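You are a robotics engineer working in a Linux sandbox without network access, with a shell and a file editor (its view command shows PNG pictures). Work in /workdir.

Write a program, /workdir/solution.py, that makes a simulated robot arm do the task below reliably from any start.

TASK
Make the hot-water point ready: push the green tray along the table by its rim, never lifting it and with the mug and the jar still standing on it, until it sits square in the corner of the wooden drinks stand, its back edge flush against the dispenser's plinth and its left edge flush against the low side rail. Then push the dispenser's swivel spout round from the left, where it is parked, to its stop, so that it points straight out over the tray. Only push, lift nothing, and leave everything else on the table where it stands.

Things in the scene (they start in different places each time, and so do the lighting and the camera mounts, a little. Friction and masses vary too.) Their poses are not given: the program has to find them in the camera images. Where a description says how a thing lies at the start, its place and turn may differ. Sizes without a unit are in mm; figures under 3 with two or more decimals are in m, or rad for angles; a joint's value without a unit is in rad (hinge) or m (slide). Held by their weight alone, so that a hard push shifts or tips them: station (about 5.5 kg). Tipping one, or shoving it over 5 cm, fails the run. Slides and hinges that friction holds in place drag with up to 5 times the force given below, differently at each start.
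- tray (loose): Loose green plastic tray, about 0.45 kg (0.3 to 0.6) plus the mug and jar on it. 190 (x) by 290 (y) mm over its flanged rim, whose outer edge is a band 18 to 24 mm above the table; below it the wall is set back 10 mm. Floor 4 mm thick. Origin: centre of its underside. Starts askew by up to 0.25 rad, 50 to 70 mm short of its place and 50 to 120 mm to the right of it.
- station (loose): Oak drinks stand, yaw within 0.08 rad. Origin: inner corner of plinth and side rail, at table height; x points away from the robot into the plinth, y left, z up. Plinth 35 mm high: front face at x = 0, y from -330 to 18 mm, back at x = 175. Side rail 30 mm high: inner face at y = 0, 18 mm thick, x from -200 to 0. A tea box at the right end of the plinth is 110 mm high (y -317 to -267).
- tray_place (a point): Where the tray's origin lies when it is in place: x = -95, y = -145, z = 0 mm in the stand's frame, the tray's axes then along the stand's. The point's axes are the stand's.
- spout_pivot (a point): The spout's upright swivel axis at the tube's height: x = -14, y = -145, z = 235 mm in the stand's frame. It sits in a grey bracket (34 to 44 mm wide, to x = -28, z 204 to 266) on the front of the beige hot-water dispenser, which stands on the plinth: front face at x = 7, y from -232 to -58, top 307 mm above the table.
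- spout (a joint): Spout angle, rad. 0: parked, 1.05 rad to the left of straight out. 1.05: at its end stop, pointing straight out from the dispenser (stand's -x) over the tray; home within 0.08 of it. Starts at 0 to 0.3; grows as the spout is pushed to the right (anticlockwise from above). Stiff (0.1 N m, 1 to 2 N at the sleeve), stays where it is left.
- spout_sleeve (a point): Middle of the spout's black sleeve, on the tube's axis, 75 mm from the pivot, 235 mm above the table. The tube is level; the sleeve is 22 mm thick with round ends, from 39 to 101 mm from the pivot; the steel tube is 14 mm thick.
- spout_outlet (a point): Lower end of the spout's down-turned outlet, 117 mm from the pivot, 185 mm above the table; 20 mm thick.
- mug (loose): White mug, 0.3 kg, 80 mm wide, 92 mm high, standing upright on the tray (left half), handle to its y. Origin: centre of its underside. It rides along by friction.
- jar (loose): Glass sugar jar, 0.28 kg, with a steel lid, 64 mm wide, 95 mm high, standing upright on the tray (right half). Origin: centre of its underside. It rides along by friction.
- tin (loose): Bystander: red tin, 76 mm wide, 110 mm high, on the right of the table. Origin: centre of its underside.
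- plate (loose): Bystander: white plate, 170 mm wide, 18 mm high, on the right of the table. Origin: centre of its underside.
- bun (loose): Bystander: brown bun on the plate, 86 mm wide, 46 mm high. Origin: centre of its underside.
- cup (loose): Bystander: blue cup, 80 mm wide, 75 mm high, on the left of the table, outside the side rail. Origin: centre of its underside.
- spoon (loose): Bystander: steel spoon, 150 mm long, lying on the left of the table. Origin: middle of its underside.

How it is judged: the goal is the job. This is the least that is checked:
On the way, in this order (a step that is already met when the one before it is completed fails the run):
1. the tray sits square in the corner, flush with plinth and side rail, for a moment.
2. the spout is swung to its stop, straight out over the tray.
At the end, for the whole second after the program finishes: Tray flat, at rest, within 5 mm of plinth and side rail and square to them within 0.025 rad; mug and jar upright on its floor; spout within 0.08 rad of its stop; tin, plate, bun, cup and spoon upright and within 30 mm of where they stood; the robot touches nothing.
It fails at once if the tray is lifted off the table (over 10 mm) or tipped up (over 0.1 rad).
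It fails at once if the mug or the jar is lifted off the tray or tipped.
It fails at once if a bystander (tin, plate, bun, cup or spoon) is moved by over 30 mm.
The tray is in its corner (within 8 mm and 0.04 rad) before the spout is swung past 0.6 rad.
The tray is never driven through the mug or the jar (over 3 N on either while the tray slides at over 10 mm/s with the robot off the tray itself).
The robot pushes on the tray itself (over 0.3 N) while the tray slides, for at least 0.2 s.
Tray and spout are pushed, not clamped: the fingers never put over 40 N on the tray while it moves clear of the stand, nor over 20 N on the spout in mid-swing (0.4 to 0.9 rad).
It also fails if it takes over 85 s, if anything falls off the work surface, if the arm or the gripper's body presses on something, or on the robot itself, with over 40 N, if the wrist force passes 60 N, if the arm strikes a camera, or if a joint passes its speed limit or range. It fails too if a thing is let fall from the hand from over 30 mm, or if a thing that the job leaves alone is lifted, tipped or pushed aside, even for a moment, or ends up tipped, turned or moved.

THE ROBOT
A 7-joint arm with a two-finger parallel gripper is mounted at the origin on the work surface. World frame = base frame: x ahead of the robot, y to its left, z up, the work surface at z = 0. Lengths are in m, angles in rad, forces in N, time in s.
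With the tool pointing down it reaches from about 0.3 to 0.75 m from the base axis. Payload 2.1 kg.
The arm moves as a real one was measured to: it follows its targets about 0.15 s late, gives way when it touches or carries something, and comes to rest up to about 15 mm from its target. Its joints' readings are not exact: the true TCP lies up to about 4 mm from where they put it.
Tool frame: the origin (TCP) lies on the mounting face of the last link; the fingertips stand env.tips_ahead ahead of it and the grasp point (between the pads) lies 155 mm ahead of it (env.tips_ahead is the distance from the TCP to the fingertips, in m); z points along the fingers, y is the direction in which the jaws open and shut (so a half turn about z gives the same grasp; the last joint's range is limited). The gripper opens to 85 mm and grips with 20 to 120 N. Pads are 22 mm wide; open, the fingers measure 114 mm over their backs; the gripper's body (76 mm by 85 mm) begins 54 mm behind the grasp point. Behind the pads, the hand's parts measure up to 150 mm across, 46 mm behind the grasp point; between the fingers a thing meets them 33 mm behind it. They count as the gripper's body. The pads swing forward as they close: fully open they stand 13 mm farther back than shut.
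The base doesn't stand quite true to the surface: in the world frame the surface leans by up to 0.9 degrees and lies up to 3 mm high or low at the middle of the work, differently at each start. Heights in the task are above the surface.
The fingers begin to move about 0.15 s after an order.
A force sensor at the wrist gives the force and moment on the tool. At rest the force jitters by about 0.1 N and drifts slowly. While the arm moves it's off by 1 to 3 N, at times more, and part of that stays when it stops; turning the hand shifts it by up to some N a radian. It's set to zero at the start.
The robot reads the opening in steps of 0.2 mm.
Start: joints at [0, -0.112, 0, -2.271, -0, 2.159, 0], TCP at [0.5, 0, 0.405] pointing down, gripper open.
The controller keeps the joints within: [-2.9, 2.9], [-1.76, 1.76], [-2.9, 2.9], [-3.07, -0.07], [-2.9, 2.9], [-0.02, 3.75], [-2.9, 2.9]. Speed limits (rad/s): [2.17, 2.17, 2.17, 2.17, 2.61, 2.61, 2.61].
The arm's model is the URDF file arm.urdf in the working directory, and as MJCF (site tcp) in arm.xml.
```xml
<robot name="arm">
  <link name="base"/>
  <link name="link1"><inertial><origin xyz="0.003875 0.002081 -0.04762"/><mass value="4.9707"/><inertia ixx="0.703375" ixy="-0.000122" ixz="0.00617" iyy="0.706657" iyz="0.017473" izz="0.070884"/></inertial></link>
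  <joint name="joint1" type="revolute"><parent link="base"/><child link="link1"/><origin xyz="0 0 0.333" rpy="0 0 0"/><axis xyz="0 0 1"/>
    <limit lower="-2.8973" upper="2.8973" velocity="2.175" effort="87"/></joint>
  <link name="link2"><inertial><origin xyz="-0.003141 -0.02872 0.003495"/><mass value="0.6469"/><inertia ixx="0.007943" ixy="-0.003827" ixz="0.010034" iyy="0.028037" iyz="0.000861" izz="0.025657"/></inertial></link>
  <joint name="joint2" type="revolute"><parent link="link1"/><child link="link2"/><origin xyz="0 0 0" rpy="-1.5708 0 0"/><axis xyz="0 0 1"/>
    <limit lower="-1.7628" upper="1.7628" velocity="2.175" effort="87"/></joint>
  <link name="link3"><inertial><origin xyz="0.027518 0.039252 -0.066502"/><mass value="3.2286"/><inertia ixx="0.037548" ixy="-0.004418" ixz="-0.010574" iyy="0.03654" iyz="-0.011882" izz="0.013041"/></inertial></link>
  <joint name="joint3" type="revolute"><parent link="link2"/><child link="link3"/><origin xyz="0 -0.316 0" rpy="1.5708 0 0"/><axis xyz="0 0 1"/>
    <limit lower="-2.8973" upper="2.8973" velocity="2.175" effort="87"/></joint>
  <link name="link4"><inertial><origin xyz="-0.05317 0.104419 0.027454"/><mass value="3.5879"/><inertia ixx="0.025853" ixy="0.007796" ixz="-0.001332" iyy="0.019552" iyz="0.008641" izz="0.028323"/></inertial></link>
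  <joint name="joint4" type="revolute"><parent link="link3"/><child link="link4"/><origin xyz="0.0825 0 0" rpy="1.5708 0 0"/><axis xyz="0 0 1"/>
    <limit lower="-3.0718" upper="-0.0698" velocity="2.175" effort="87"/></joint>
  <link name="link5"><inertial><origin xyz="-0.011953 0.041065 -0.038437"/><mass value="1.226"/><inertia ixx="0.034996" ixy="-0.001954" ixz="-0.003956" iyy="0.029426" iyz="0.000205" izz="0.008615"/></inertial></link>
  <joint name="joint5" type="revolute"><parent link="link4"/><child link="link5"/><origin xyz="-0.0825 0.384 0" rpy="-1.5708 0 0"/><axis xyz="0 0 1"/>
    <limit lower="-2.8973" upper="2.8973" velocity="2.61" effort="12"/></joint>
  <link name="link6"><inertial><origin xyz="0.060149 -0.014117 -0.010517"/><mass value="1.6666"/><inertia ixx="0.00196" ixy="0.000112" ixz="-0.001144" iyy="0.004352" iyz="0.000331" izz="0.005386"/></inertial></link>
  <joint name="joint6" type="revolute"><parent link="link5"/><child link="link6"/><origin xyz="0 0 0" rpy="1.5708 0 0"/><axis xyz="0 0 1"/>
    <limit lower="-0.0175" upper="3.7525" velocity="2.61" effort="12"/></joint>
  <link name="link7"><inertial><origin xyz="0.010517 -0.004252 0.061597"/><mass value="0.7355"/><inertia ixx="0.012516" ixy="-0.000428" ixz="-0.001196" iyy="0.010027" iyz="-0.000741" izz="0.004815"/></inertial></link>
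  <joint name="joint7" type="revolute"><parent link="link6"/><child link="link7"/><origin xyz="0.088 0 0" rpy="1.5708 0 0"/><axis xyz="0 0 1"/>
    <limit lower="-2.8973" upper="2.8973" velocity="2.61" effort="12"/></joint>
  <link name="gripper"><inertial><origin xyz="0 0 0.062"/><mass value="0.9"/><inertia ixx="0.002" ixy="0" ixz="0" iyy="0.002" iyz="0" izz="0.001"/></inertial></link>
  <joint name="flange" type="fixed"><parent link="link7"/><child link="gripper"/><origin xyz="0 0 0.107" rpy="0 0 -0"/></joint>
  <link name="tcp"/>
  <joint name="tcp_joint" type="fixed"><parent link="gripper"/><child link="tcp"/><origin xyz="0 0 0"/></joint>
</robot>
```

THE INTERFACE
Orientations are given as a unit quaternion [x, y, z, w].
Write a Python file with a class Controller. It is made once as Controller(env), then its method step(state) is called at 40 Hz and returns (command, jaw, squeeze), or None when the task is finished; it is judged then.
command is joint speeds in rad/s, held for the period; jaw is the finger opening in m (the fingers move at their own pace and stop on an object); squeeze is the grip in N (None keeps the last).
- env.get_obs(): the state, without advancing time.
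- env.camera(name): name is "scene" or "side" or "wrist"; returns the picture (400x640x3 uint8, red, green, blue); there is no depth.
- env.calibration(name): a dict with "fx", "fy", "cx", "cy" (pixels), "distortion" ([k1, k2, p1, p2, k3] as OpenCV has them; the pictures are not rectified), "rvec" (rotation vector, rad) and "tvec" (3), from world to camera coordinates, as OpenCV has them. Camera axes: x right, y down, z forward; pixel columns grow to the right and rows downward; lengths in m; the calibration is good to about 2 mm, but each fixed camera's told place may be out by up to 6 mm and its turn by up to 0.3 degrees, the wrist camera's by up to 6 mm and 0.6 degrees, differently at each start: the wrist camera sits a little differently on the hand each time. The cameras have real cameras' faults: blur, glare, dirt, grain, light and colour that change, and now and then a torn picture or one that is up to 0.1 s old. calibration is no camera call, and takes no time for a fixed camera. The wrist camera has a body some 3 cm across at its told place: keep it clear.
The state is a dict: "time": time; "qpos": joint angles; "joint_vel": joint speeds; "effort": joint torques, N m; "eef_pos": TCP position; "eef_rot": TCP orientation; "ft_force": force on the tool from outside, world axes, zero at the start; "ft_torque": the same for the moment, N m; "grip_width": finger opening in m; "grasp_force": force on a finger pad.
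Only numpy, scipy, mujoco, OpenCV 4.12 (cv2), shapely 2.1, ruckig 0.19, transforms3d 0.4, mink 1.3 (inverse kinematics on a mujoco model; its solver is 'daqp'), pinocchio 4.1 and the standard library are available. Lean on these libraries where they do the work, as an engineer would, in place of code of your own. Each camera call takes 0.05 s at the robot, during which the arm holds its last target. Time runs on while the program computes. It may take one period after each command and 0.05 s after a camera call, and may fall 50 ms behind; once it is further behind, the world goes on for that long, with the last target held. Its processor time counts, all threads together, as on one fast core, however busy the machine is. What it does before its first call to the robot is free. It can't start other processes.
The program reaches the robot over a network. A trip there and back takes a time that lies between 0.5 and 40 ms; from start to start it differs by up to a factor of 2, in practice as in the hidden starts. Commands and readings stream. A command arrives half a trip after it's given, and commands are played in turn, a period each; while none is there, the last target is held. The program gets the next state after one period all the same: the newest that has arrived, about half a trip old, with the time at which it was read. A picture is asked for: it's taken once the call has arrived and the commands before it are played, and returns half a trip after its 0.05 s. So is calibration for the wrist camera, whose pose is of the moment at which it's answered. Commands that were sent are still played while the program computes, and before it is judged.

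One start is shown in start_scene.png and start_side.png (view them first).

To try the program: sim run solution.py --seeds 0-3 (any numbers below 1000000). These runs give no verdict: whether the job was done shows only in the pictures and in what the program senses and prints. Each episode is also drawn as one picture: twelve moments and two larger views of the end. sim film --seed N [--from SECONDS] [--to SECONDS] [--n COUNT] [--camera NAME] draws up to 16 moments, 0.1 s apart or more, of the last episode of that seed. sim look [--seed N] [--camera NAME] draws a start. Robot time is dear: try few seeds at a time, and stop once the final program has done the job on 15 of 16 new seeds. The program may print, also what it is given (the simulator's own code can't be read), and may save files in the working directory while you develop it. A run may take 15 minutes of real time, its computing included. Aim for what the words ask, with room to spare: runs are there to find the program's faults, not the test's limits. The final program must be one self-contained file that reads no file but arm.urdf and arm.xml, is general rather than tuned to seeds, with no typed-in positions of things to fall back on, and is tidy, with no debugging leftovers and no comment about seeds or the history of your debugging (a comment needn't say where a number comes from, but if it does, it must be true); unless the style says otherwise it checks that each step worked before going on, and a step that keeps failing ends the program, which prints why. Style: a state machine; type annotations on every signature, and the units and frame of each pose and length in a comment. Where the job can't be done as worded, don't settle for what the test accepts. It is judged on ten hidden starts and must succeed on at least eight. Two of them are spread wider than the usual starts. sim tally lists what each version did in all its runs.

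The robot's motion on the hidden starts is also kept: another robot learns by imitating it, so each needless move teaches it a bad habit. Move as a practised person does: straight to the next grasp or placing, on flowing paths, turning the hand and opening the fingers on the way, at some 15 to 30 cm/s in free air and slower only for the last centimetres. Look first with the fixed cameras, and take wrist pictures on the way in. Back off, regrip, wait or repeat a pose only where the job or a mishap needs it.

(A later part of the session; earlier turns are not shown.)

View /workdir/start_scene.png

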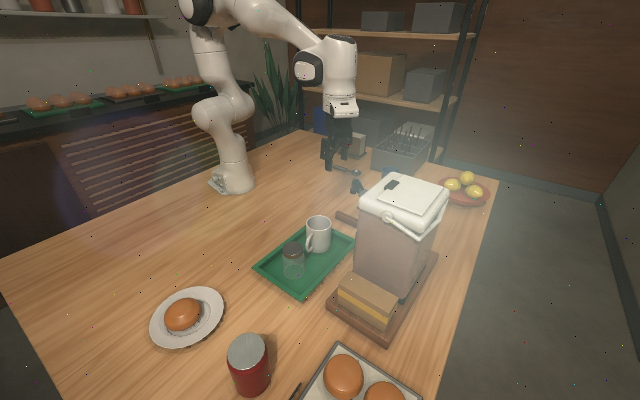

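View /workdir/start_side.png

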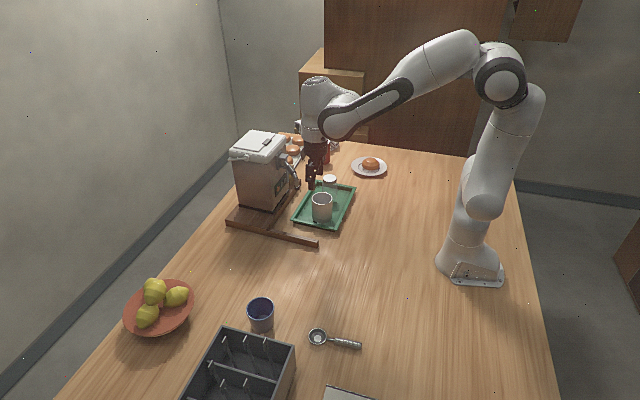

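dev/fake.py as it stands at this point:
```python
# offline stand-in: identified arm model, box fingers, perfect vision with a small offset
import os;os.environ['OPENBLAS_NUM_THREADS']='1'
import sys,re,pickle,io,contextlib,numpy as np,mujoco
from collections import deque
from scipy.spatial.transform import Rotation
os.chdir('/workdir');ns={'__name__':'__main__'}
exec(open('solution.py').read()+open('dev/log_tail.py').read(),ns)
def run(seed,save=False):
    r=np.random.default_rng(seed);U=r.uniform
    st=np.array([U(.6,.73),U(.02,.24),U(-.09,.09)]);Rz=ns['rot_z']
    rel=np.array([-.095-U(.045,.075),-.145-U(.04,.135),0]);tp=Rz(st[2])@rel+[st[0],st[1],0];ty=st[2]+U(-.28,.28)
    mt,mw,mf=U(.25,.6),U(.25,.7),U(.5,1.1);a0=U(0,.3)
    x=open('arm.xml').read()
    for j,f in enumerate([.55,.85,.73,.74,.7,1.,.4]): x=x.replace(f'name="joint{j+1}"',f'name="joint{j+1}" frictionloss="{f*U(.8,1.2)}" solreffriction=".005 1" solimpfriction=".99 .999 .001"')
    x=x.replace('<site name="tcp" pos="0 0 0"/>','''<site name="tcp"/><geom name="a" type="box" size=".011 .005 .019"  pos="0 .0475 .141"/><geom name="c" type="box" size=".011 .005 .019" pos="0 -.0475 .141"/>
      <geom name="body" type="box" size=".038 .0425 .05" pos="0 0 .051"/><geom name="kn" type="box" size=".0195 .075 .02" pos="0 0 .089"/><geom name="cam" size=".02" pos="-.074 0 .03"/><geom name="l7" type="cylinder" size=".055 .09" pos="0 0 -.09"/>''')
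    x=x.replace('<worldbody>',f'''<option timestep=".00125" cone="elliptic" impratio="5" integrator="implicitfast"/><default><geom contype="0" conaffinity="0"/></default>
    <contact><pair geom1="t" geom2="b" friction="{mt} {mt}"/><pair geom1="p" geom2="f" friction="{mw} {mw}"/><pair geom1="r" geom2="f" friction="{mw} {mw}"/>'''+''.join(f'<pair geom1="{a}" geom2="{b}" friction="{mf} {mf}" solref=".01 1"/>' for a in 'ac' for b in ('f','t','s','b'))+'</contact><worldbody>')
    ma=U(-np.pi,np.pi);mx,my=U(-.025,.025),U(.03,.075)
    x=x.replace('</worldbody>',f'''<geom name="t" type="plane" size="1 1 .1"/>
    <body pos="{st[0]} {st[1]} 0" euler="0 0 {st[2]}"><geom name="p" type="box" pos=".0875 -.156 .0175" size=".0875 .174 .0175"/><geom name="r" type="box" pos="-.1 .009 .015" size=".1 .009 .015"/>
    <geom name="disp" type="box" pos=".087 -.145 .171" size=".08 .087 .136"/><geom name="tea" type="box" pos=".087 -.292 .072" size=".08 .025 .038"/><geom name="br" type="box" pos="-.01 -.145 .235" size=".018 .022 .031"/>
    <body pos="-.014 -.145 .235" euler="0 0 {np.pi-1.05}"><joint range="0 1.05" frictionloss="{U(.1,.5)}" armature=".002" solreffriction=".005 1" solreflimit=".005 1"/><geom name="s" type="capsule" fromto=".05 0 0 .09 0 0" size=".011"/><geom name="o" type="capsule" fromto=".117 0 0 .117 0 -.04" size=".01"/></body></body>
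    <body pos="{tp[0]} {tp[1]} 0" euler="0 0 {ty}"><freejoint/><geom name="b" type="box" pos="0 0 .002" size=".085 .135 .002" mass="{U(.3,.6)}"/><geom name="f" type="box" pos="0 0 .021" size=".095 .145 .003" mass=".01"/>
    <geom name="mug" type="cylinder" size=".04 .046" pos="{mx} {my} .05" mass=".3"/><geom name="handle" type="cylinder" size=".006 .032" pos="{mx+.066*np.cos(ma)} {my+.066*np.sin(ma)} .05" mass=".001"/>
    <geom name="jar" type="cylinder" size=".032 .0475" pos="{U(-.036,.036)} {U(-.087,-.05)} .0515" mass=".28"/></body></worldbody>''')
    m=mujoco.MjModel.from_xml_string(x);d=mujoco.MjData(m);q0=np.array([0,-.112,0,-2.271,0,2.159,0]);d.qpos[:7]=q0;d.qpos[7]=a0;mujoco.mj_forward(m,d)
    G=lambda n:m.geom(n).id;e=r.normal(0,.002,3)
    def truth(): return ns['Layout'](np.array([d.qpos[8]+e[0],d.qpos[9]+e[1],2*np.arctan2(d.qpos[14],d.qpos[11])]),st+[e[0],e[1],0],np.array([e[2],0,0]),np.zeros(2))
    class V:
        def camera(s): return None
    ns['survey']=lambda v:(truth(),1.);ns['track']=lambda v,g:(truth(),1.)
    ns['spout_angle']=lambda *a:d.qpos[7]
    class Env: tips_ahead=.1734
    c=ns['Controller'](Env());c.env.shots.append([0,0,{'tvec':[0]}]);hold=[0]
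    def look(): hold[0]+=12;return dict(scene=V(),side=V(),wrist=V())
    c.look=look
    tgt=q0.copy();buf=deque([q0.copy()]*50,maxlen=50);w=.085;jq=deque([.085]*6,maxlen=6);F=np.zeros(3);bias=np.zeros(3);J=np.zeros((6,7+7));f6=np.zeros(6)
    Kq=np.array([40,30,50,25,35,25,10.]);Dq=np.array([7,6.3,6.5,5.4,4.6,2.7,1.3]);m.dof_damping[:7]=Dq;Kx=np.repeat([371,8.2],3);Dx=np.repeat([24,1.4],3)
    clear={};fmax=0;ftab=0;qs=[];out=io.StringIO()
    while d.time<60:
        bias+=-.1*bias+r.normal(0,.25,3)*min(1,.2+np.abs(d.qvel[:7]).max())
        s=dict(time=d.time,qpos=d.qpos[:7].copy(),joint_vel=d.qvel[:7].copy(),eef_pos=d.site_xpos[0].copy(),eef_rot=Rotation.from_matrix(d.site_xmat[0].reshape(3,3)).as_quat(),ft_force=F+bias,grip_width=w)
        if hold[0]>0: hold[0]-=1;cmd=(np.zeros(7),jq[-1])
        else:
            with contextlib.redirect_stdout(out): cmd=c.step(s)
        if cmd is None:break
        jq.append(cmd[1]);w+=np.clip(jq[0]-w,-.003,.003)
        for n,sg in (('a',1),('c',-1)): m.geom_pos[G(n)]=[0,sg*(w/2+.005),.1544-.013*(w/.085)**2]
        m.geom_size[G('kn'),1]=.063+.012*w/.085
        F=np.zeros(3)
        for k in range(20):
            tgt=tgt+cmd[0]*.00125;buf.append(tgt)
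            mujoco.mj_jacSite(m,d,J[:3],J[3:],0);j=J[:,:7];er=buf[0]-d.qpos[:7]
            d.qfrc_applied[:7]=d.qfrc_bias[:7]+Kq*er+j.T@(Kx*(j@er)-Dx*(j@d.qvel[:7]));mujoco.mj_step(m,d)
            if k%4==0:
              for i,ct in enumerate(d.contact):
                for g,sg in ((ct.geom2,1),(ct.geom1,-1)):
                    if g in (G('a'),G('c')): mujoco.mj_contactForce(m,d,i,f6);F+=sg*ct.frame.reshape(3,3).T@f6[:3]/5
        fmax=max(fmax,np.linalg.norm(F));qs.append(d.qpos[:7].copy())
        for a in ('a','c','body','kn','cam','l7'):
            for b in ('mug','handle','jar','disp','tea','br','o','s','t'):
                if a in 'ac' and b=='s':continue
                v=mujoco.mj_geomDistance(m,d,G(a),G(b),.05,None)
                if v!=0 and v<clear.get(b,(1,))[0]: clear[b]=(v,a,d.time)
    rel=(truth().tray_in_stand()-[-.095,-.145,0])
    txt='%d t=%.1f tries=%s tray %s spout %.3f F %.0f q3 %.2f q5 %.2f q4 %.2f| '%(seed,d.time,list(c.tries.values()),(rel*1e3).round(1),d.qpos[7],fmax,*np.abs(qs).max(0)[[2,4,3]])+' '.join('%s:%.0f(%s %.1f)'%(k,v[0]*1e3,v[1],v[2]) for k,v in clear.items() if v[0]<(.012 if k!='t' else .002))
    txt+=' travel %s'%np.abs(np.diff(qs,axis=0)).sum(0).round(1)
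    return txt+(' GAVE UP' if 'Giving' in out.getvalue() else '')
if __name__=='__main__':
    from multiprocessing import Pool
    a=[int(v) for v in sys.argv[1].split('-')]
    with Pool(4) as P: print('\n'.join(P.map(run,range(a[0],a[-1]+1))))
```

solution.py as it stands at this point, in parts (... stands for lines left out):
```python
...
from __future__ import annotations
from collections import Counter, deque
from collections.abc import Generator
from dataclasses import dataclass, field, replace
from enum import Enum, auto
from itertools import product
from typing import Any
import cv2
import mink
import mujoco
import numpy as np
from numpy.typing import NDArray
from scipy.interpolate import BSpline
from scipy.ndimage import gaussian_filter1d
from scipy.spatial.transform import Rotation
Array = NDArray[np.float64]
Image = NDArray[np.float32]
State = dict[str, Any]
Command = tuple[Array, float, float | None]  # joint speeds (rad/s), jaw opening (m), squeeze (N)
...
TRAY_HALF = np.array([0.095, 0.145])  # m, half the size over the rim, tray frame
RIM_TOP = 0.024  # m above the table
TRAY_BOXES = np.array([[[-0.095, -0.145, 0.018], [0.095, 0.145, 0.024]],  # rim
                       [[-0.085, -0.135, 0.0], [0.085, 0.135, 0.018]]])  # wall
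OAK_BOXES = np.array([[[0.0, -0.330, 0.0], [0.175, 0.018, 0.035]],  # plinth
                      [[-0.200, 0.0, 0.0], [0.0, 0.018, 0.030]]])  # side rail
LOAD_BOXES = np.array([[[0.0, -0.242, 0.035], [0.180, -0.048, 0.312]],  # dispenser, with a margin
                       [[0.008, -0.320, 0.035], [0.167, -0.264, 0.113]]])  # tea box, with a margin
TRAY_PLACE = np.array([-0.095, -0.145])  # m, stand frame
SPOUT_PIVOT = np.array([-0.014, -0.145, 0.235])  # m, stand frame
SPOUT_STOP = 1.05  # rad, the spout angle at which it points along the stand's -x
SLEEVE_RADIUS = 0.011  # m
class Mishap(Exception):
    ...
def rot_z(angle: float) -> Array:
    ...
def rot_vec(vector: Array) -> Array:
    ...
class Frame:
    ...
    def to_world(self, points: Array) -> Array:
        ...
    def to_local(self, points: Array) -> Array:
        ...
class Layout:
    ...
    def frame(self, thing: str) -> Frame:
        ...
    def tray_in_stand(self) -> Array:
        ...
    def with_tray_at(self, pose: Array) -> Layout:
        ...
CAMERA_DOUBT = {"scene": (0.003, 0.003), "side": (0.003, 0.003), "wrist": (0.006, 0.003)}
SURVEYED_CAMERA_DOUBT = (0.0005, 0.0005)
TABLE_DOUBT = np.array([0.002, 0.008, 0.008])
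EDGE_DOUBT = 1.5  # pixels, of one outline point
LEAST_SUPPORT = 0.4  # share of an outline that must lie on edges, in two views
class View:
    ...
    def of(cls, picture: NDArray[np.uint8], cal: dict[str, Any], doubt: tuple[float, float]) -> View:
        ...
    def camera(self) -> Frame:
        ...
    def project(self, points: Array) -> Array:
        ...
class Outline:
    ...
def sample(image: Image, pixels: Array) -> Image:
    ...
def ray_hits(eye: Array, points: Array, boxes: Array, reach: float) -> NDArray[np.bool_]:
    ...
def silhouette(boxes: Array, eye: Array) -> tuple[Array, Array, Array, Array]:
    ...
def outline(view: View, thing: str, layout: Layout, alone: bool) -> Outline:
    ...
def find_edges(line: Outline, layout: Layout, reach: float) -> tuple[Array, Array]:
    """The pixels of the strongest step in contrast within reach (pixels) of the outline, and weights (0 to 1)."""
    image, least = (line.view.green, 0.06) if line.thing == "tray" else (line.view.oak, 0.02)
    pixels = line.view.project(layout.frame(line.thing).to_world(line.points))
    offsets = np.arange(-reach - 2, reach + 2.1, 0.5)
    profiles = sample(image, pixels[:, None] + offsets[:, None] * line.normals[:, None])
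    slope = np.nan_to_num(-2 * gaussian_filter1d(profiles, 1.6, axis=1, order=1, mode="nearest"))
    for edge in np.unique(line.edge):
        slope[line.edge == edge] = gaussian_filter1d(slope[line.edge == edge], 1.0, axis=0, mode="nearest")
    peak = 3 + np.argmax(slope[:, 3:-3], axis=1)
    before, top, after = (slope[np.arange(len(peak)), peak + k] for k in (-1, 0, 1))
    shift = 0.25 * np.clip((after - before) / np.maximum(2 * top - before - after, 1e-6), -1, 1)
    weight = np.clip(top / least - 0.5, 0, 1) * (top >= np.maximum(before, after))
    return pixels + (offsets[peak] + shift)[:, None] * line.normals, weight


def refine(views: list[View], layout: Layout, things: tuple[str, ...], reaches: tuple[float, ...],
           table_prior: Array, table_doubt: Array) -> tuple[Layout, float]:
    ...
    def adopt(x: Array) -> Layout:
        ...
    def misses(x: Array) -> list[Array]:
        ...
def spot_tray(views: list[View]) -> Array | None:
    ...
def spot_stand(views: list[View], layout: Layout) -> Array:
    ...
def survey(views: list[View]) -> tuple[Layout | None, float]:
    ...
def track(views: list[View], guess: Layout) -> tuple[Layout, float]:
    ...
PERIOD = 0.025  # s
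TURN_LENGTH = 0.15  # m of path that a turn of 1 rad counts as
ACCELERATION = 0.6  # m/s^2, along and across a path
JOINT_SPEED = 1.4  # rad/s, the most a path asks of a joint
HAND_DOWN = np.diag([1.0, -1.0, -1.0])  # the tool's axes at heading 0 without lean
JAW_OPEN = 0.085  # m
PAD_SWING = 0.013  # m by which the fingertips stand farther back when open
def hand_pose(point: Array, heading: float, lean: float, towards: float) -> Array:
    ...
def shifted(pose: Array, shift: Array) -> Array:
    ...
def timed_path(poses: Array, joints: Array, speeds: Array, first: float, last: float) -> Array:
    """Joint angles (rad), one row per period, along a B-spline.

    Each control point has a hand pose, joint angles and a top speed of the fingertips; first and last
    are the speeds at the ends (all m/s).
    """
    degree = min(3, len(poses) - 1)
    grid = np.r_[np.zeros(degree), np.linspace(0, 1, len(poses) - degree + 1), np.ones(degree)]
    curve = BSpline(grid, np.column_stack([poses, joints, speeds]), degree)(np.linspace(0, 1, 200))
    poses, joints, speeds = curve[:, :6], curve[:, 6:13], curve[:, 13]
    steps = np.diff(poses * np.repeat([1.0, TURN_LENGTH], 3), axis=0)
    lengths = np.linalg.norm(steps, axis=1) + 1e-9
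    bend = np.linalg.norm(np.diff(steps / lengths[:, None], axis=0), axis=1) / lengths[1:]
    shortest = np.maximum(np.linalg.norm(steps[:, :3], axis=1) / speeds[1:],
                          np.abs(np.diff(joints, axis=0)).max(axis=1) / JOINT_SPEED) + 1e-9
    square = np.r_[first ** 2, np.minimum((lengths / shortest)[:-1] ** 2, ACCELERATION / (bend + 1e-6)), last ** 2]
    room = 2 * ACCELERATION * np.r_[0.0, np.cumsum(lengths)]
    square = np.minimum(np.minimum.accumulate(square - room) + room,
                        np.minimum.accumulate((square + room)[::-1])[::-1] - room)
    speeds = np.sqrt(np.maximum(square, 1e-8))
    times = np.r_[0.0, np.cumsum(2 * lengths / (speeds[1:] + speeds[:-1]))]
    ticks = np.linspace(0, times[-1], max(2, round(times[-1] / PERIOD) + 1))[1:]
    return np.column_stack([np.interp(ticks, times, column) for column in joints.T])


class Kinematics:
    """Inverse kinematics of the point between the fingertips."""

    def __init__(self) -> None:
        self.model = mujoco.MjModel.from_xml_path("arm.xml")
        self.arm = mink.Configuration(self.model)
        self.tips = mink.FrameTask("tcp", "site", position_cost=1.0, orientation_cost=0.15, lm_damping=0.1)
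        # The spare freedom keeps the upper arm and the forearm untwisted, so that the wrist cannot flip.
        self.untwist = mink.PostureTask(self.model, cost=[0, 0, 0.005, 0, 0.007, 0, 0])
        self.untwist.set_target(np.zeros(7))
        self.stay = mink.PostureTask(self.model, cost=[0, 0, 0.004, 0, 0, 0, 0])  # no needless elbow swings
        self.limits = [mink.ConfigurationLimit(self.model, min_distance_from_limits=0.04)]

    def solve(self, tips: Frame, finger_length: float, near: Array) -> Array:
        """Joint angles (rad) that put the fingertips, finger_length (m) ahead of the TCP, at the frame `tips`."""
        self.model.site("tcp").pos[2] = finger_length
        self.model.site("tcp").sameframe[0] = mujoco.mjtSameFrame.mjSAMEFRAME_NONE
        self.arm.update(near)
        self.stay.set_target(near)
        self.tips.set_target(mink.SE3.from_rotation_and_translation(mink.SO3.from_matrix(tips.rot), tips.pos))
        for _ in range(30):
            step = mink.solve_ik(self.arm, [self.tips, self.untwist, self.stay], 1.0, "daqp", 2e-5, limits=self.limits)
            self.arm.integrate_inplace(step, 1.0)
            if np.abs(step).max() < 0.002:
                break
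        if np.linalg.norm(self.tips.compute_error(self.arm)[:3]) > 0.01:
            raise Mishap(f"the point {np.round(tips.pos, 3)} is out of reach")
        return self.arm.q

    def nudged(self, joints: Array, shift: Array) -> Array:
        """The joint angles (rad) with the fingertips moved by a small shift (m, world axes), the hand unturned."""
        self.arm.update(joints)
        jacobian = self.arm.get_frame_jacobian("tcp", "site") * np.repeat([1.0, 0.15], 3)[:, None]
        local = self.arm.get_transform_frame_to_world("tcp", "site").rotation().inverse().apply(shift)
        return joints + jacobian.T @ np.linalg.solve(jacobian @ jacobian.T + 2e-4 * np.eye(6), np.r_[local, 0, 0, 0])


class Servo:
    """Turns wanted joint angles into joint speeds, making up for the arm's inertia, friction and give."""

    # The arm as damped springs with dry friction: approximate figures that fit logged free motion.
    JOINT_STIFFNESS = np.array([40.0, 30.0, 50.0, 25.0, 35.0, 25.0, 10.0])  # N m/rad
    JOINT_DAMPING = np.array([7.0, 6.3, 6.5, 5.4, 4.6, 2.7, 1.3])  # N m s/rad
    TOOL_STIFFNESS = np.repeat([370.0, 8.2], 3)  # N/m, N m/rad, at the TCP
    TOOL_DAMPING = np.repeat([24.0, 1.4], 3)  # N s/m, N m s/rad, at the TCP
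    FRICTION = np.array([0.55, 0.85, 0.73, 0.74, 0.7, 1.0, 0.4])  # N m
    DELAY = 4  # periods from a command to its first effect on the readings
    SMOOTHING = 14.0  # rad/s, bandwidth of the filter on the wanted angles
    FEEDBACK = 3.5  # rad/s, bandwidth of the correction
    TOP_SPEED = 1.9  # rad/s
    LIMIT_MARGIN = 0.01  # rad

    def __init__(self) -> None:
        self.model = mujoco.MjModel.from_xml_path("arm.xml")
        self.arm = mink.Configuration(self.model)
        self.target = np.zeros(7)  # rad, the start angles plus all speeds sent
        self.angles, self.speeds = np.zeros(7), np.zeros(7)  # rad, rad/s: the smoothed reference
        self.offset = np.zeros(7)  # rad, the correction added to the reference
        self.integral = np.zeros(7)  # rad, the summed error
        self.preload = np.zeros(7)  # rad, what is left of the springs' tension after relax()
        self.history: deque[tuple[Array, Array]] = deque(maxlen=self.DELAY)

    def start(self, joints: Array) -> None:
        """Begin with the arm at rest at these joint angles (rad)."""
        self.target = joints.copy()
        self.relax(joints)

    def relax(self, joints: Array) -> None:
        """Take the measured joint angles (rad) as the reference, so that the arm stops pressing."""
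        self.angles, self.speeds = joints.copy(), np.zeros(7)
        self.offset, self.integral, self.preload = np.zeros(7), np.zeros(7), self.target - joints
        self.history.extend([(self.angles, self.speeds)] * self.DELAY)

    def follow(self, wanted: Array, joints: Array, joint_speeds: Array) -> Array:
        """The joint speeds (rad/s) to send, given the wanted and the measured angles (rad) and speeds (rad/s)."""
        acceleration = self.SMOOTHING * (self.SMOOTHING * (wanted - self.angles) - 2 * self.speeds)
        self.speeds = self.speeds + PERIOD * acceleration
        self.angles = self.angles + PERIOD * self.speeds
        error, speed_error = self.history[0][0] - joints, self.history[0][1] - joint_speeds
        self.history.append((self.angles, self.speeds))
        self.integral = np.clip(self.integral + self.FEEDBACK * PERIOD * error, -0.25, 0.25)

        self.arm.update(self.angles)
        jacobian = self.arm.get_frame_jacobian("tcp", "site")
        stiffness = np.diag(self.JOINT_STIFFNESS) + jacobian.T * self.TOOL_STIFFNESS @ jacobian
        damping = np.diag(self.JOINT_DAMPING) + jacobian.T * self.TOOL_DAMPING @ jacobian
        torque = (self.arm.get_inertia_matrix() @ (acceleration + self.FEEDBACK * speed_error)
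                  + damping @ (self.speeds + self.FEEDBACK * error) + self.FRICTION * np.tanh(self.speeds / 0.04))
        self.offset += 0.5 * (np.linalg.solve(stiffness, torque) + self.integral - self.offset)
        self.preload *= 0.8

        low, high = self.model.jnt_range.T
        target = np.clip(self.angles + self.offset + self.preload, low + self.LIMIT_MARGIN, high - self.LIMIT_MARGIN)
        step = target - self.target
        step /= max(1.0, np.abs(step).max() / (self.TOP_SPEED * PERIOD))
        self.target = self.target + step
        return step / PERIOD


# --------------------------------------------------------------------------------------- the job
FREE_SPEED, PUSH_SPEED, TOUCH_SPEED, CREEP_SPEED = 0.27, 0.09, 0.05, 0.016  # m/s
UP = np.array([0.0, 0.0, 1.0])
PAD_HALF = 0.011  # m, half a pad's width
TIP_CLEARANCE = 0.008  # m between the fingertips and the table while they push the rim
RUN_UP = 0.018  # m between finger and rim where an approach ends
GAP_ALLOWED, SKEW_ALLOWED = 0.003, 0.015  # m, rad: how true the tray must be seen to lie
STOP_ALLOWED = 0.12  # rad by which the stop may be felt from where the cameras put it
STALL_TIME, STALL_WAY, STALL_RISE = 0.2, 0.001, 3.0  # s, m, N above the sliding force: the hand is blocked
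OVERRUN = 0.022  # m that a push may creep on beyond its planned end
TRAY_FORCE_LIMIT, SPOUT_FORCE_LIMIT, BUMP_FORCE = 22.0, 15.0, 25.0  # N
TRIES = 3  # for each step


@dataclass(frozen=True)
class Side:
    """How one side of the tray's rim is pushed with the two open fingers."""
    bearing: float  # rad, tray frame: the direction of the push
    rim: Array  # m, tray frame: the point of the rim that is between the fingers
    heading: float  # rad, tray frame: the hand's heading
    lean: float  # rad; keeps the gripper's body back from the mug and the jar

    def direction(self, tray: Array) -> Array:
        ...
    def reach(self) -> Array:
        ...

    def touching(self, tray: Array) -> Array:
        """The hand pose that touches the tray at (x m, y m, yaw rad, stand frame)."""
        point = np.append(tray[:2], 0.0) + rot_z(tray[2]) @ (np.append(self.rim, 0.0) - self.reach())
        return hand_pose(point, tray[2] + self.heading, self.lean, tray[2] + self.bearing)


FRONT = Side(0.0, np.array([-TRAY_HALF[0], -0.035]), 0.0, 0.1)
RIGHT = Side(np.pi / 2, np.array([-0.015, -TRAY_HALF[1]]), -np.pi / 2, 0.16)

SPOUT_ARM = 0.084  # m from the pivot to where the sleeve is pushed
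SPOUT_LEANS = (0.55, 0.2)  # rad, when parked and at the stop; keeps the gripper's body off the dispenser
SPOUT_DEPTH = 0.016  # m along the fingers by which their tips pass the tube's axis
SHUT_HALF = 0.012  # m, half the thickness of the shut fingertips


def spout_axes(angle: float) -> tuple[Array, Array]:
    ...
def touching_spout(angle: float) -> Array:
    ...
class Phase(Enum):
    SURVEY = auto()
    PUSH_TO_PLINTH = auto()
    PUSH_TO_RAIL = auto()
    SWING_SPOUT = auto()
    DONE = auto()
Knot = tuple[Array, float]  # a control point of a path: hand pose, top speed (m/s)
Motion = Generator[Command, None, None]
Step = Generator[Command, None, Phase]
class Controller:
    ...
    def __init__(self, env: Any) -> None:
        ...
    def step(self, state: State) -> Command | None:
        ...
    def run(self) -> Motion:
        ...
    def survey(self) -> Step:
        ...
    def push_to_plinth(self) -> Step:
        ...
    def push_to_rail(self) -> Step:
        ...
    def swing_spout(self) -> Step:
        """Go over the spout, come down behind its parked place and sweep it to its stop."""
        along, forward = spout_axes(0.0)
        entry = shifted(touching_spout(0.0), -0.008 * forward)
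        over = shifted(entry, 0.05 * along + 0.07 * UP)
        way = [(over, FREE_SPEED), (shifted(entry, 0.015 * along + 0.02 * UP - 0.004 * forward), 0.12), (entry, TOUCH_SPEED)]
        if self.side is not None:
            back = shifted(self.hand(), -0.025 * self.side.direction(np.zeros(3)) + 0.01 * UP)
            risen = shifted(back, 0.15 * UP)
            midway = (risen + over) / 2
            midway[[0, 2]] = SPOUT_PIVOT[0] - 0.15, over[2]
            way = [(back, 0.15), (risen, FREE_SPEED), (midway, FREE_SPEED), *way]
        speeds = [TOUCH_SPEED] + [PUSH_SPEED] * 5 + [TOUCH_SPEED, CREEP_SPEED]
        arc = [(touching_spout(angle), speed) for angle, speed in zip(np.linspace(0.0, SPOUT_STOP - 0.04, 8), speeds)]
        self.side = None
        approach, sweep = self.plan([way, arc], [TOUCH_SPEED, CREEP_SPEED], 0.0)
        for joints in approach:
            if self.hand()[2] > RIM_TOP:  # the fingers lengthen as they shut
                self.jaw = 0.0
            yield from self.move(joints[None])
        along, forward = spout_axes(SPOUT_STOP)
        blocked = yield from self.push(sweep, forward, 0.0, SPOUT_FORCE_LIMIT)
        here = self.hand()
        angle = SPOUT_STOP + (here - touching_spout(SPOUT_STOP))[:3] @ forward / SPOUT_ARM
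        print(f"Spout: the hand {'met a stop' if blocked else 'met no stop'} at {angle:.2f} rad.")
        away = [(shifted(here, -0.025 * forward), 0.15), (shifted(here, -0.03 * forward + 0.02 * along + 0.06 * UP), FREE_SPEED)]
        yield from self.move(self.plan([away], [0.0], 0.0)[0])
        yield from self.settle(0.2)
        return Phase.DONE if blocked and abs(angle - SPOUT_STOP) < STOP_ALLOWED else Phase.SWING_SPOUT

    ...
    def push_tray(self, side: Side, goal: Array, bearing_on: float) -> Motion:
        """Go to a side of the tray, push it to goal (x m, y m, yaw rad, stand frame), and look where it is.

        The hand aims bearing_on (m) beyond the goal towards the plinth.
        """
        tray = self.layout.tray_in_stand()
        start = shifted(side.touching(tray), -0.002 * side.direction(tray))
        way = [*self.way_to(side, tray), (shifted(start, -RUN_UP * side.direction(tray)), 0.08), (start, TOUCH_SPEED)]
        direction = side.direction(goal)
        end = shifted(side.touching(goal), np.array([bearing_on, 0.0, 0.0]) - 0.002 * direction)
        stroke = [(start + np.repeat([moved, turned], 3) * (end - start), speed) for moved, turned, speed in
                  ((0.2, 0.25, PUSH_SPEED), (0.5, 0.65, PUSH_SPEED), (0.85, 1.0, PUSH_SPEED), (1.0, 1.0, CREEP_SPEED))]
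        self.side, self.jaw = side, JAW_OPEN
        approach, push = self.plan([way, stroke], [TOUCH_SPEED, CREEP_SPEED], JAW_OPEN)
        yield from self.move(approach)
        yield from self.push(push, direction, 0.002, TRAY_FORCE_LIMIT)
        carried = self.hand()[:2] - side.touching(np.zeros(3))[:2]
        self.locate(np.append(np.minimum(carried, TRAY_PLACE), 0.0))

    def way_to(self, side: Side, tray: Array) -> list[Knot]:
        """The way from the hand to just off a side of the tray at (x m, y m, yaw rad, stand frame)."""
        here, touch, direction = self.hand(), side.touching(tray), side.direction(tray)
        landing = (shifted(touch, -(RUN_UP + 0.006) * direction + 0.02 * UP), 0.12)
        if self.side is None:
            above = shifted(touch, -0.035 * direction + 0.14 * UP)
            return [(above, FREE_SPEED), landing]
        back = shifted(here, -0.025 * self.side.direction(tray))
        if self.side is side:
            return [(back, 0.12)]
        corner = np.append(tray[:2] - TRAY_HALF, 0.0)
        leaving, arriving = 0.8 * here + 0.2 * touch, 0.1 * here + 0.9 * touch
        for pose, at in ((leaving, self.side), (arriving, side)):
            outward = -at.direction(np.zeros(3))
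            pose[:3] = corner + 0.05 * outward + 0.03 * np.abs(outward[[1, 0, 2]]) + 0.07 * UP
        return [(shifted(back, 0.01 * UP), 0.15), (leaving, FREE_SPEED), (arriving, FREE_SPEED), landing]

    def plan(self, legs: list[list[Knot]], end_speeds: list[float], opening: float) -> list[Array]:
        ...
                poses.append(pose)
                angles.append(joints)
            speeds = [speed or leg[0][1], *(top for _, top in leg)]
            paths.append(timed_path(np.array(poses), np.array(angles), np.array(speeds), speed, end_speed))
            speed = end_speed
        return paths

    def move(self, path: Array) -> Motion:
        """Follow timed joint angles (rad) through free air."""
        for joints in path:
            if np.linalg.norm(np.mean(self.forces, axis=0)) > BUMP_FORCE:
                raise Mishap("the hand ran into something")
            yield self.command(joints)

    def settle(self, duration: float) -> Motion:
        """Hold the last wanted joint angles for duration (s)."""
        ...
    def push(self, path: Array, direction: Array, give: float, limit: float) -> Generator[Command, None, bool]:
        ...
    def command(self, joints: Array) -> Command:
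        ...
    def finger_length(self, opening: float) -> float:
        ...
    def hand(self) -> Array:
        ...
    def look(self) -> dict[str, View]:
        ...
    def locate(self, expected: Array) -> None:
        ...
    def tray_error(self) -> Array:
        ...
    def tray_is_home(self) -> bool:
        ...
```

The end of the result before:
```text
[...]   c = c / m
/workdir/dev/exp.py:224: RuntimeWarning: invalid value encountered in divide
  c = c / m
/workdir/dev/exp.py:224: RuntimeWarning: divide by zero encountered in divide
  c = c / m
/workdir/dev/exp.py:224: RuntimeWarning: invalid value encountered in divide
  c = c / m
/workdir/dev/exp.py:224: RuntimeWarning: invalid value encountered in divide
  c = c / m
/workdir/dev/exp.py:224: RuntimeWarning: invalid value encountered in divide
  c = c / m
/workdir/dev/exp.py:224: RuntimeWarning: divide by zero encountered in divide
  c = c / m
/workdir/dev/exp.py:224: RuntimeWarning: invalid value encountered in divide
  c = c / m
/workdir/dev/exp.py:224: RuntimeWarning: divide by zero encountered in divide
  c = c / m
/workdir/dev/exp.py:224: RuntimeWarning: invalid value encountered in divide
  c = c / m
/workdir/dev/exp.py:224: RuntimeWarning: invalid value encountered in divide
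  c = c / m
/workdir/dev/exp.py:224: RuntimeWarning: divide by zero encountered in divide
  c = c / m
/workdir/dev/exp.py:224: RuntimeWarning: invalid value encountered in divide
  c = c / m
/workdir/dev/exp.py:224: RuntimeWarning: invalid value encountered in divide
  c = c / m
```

```bash
cd /workdir; python - <<'E'
s=open('dev/exp.py').read()
def rep(a,b):
    global s
    assert a in s,a
    s=s.replace(a,b)
a=s.index("    if OPT.get(line.thing)");b=s.index("    slope = np.nan_to_num")
s=s[:a]+s[b:]
rep("\nOPT={}\n","");rep("    colour: Image  # red and green\n","");rep("picture[..., :2].astype(np.float32) + 10, ","")
open('solution.py','w').write(s)
s=open('dev/fake.py').read()
rep("ns={'__name__':'__main__'}\nexec(open('solution.py').read()+","ns={'__name__':'__main__'}\nexec(open('solution.py').read()+os.environ.get('PATCH','')+")
rep("m.geom_pos[G(n)]=[0,","m.geom_pos[G(n)]=[sg*dy*w/2,")
rep("    class V:","    dy=U(-.02,.02)\n    class V:")
rep("    return txt+","    if os.environ.get('PATCH'): return [*(rel*1e3),sum(c.tries.values())]\n    return txt+")
rep("    with Pool(4) as P: print('\\n'.join(P.map(run,range(a[0],a[-1]+1))))","""    with Pool(4) as P: R=P.map(run,range(a[0],a[-1]+1))
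    if os.environ.get('PATCH'): R=np.array(R);print('min',R.min(0).round(1),'max',R.max(0).round(1),'mean',R.mean(0).round(1))
    else: print('\\n'.join(R))""")
open('dev/fake.py','w').write(s)
E
for b in "0,-.015" ".02,-.015" ".035,-.015" ".035,-.005" ".05,-.005"; do echo $b; PATCH="
GAP_ALLOWED=.02;SKEW_ALLOWED=.1;_b=($b);RIGHT=Side(np.pi/2,np.array([_b[1],-.145]),-np.pi/2-_b[0],.16)
" python dev/fake.py 0-23; done
```

```text
0,-.015
min [-3.8 -2.  -2.9  4. ] max [-0.  -0.  21.4  4. ] mean [-1.4 -0.8  7.9  4. ]
.02,-.015
min [ -2.7  -1.7 -18.1   4. ] max [-0. -0. -0.  4.] mean [-0.7 -0.4 -4.8  4. ]
.035,-.015
min [ -4.3  -2.8 -29.7   4. ] max [-0.  0. -0.  4.] mean [-1.3 -0.8 -8.6  4. ]
.035,-.005
min [ -3.4  -2.1 -22.9   4. ] max [-0. -0. -0.  4.] mean [-0.9 -0.5 -5.5  4. ]
.05,-.005
min [ -3.5  -2.2 -23.9   4. ] max [-0. -0. -0.  4.] mean [-0.9 -0.5 -5.6  4. ]
```

```bash
cd /workdir; python - <<'E'
s=open('solution.py').read()
def rep(a,b):
    global s
    assert a in s,a
    s=s.replace(a,b)
rep('''    """How one side of the tray's rim is pushed with the two open fingers."""''','''    """How one side of the tray's rim is pushed."""''')
rep("m, tray frame: the point of the rim that is between the fingers","m, tray frame: the point of the rim that faces the middle of the fingers")
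rep("from the mug and the jar\n","from the mug and the jar\n    opening: float  # m, of the jaws\n")
a=s.index("FRONT = Side");b=s.index("SPOUT_ARM =")
s=s[:a]+'''# Two fingers wide apart turn the tray square as they push it.
FRONT = Side(0.0, np.array([-TRAY_HALF[0], -0.035]), 0.0, 0.1, JAW_OPEN)
# One point, a little in front of the middle, leaves it to the plinth to keep the tray square.
RIGHT = Side(np.pi / 2, np.array([-0.028, -TRAY_HALF[1]]), -np.pi / 2, 0.14, 0.0)

'''+s[b:]
rep('''        for joints in approach:
            if self.hand()[2] > RIM_TOP:  # the fingers lengthen as they shut
                self.jaw = 0.0
            yield from self.move(joints[None])
''','''        yield from self.move(approach, 0.0)
''')
rep("[0.0], 0.0)[0])","[0.0], 0.0)[0], 0.0)")
rep("        self.side, self.jaw = side, JAW_OPEN\n","        self.side = side\n")
rep("CREEP_SPEED], JAW_OPEN)\n        yield from self.move(approach)","CREEP_SPEED], side.opening)\n        yield from self.move(approach, side.opening)")
rep('''    def move(self, path: Array) -> Motion:
        """Follow timed joint angles (rad) through free air."""
        for joints in path:
''','''    def move(self, path: Array, opening: float) -> Motion:
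        """Follow timed joint angles (rad) through free air, and set the jaws to opening (m) on the way."""
        for joints in path:
            if self.hand()[2] > RIM_TOP:  # not near the table: the fingers lengthen as they shut
                self.jaw = opening
''')
rep("(shifted(back, 0.01 * UP), 0.15), (leaving","(shifted(back, (0.015 if side.opening else 0.0) * UP), 0.15), (leaving")
rep("+ 0.07 * UP\n        return","+ 0.06 * UP\n        return")
open('solution.py','w').write(s)
E
for b in "-.015" "-.028" "-.04"; do echo $b; PATCH="
GAP_ALLOWED=.02;SKEW_ALLOWED=.1;RIGHT=Side(np.pi/2,np.array([$b,-.145]),-np.pi/2,.14,0.)
" python dev/fake.py 0-23; done; python dev/fake.py 0-23 | cut -d'|' -f2 | sed 's/travel.*//'
```

```text
-.015
min [-0.3 -0.1 -0.   4. ] max [0.  0.  0.8 4. ] mean [-0. -0.  0.  4.]
-.028
min [-0.1 -0.  -0.3  4. ] max [0. 0. 0. 4.] mean [-0. -0. -0.  4.]
-.04
min [-0.9 -0.5 -5.1  4. ] max [-0.  0.  0.  4.] mean [-0.1 -0.1 -0.7  4. ]
  
 o:8(a 13.1) 
 o:10(a 12.1) 
 o:10(a 11.4) 
 disp:12(body 11.3) 
 jar:11(body 6.6) o:10(a 10.9) 
 o:7(a 12.6) 
 jar:9(body 6.3) o:9(a 11.3) 
 o:11(a 12.4) 
 o:11(a 12.5) 
  
 o:9(a 11.7) 
 o:12(a 11.5) 
  
 o:11(a 12.2) 
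  
 o:12(a 12.2) 
 o:8(a 11.3) 
 jar:8(body 7.5) o:9(a 12.3) 
 o:11(a 11.4) 
 handle:10(kn 3.8) disp:11(body 11.3) 
 jar:8(body 8.6) o:10(a 12.9) 
 jar:9(body 5.1) 
 o:8(a 12.0)
```

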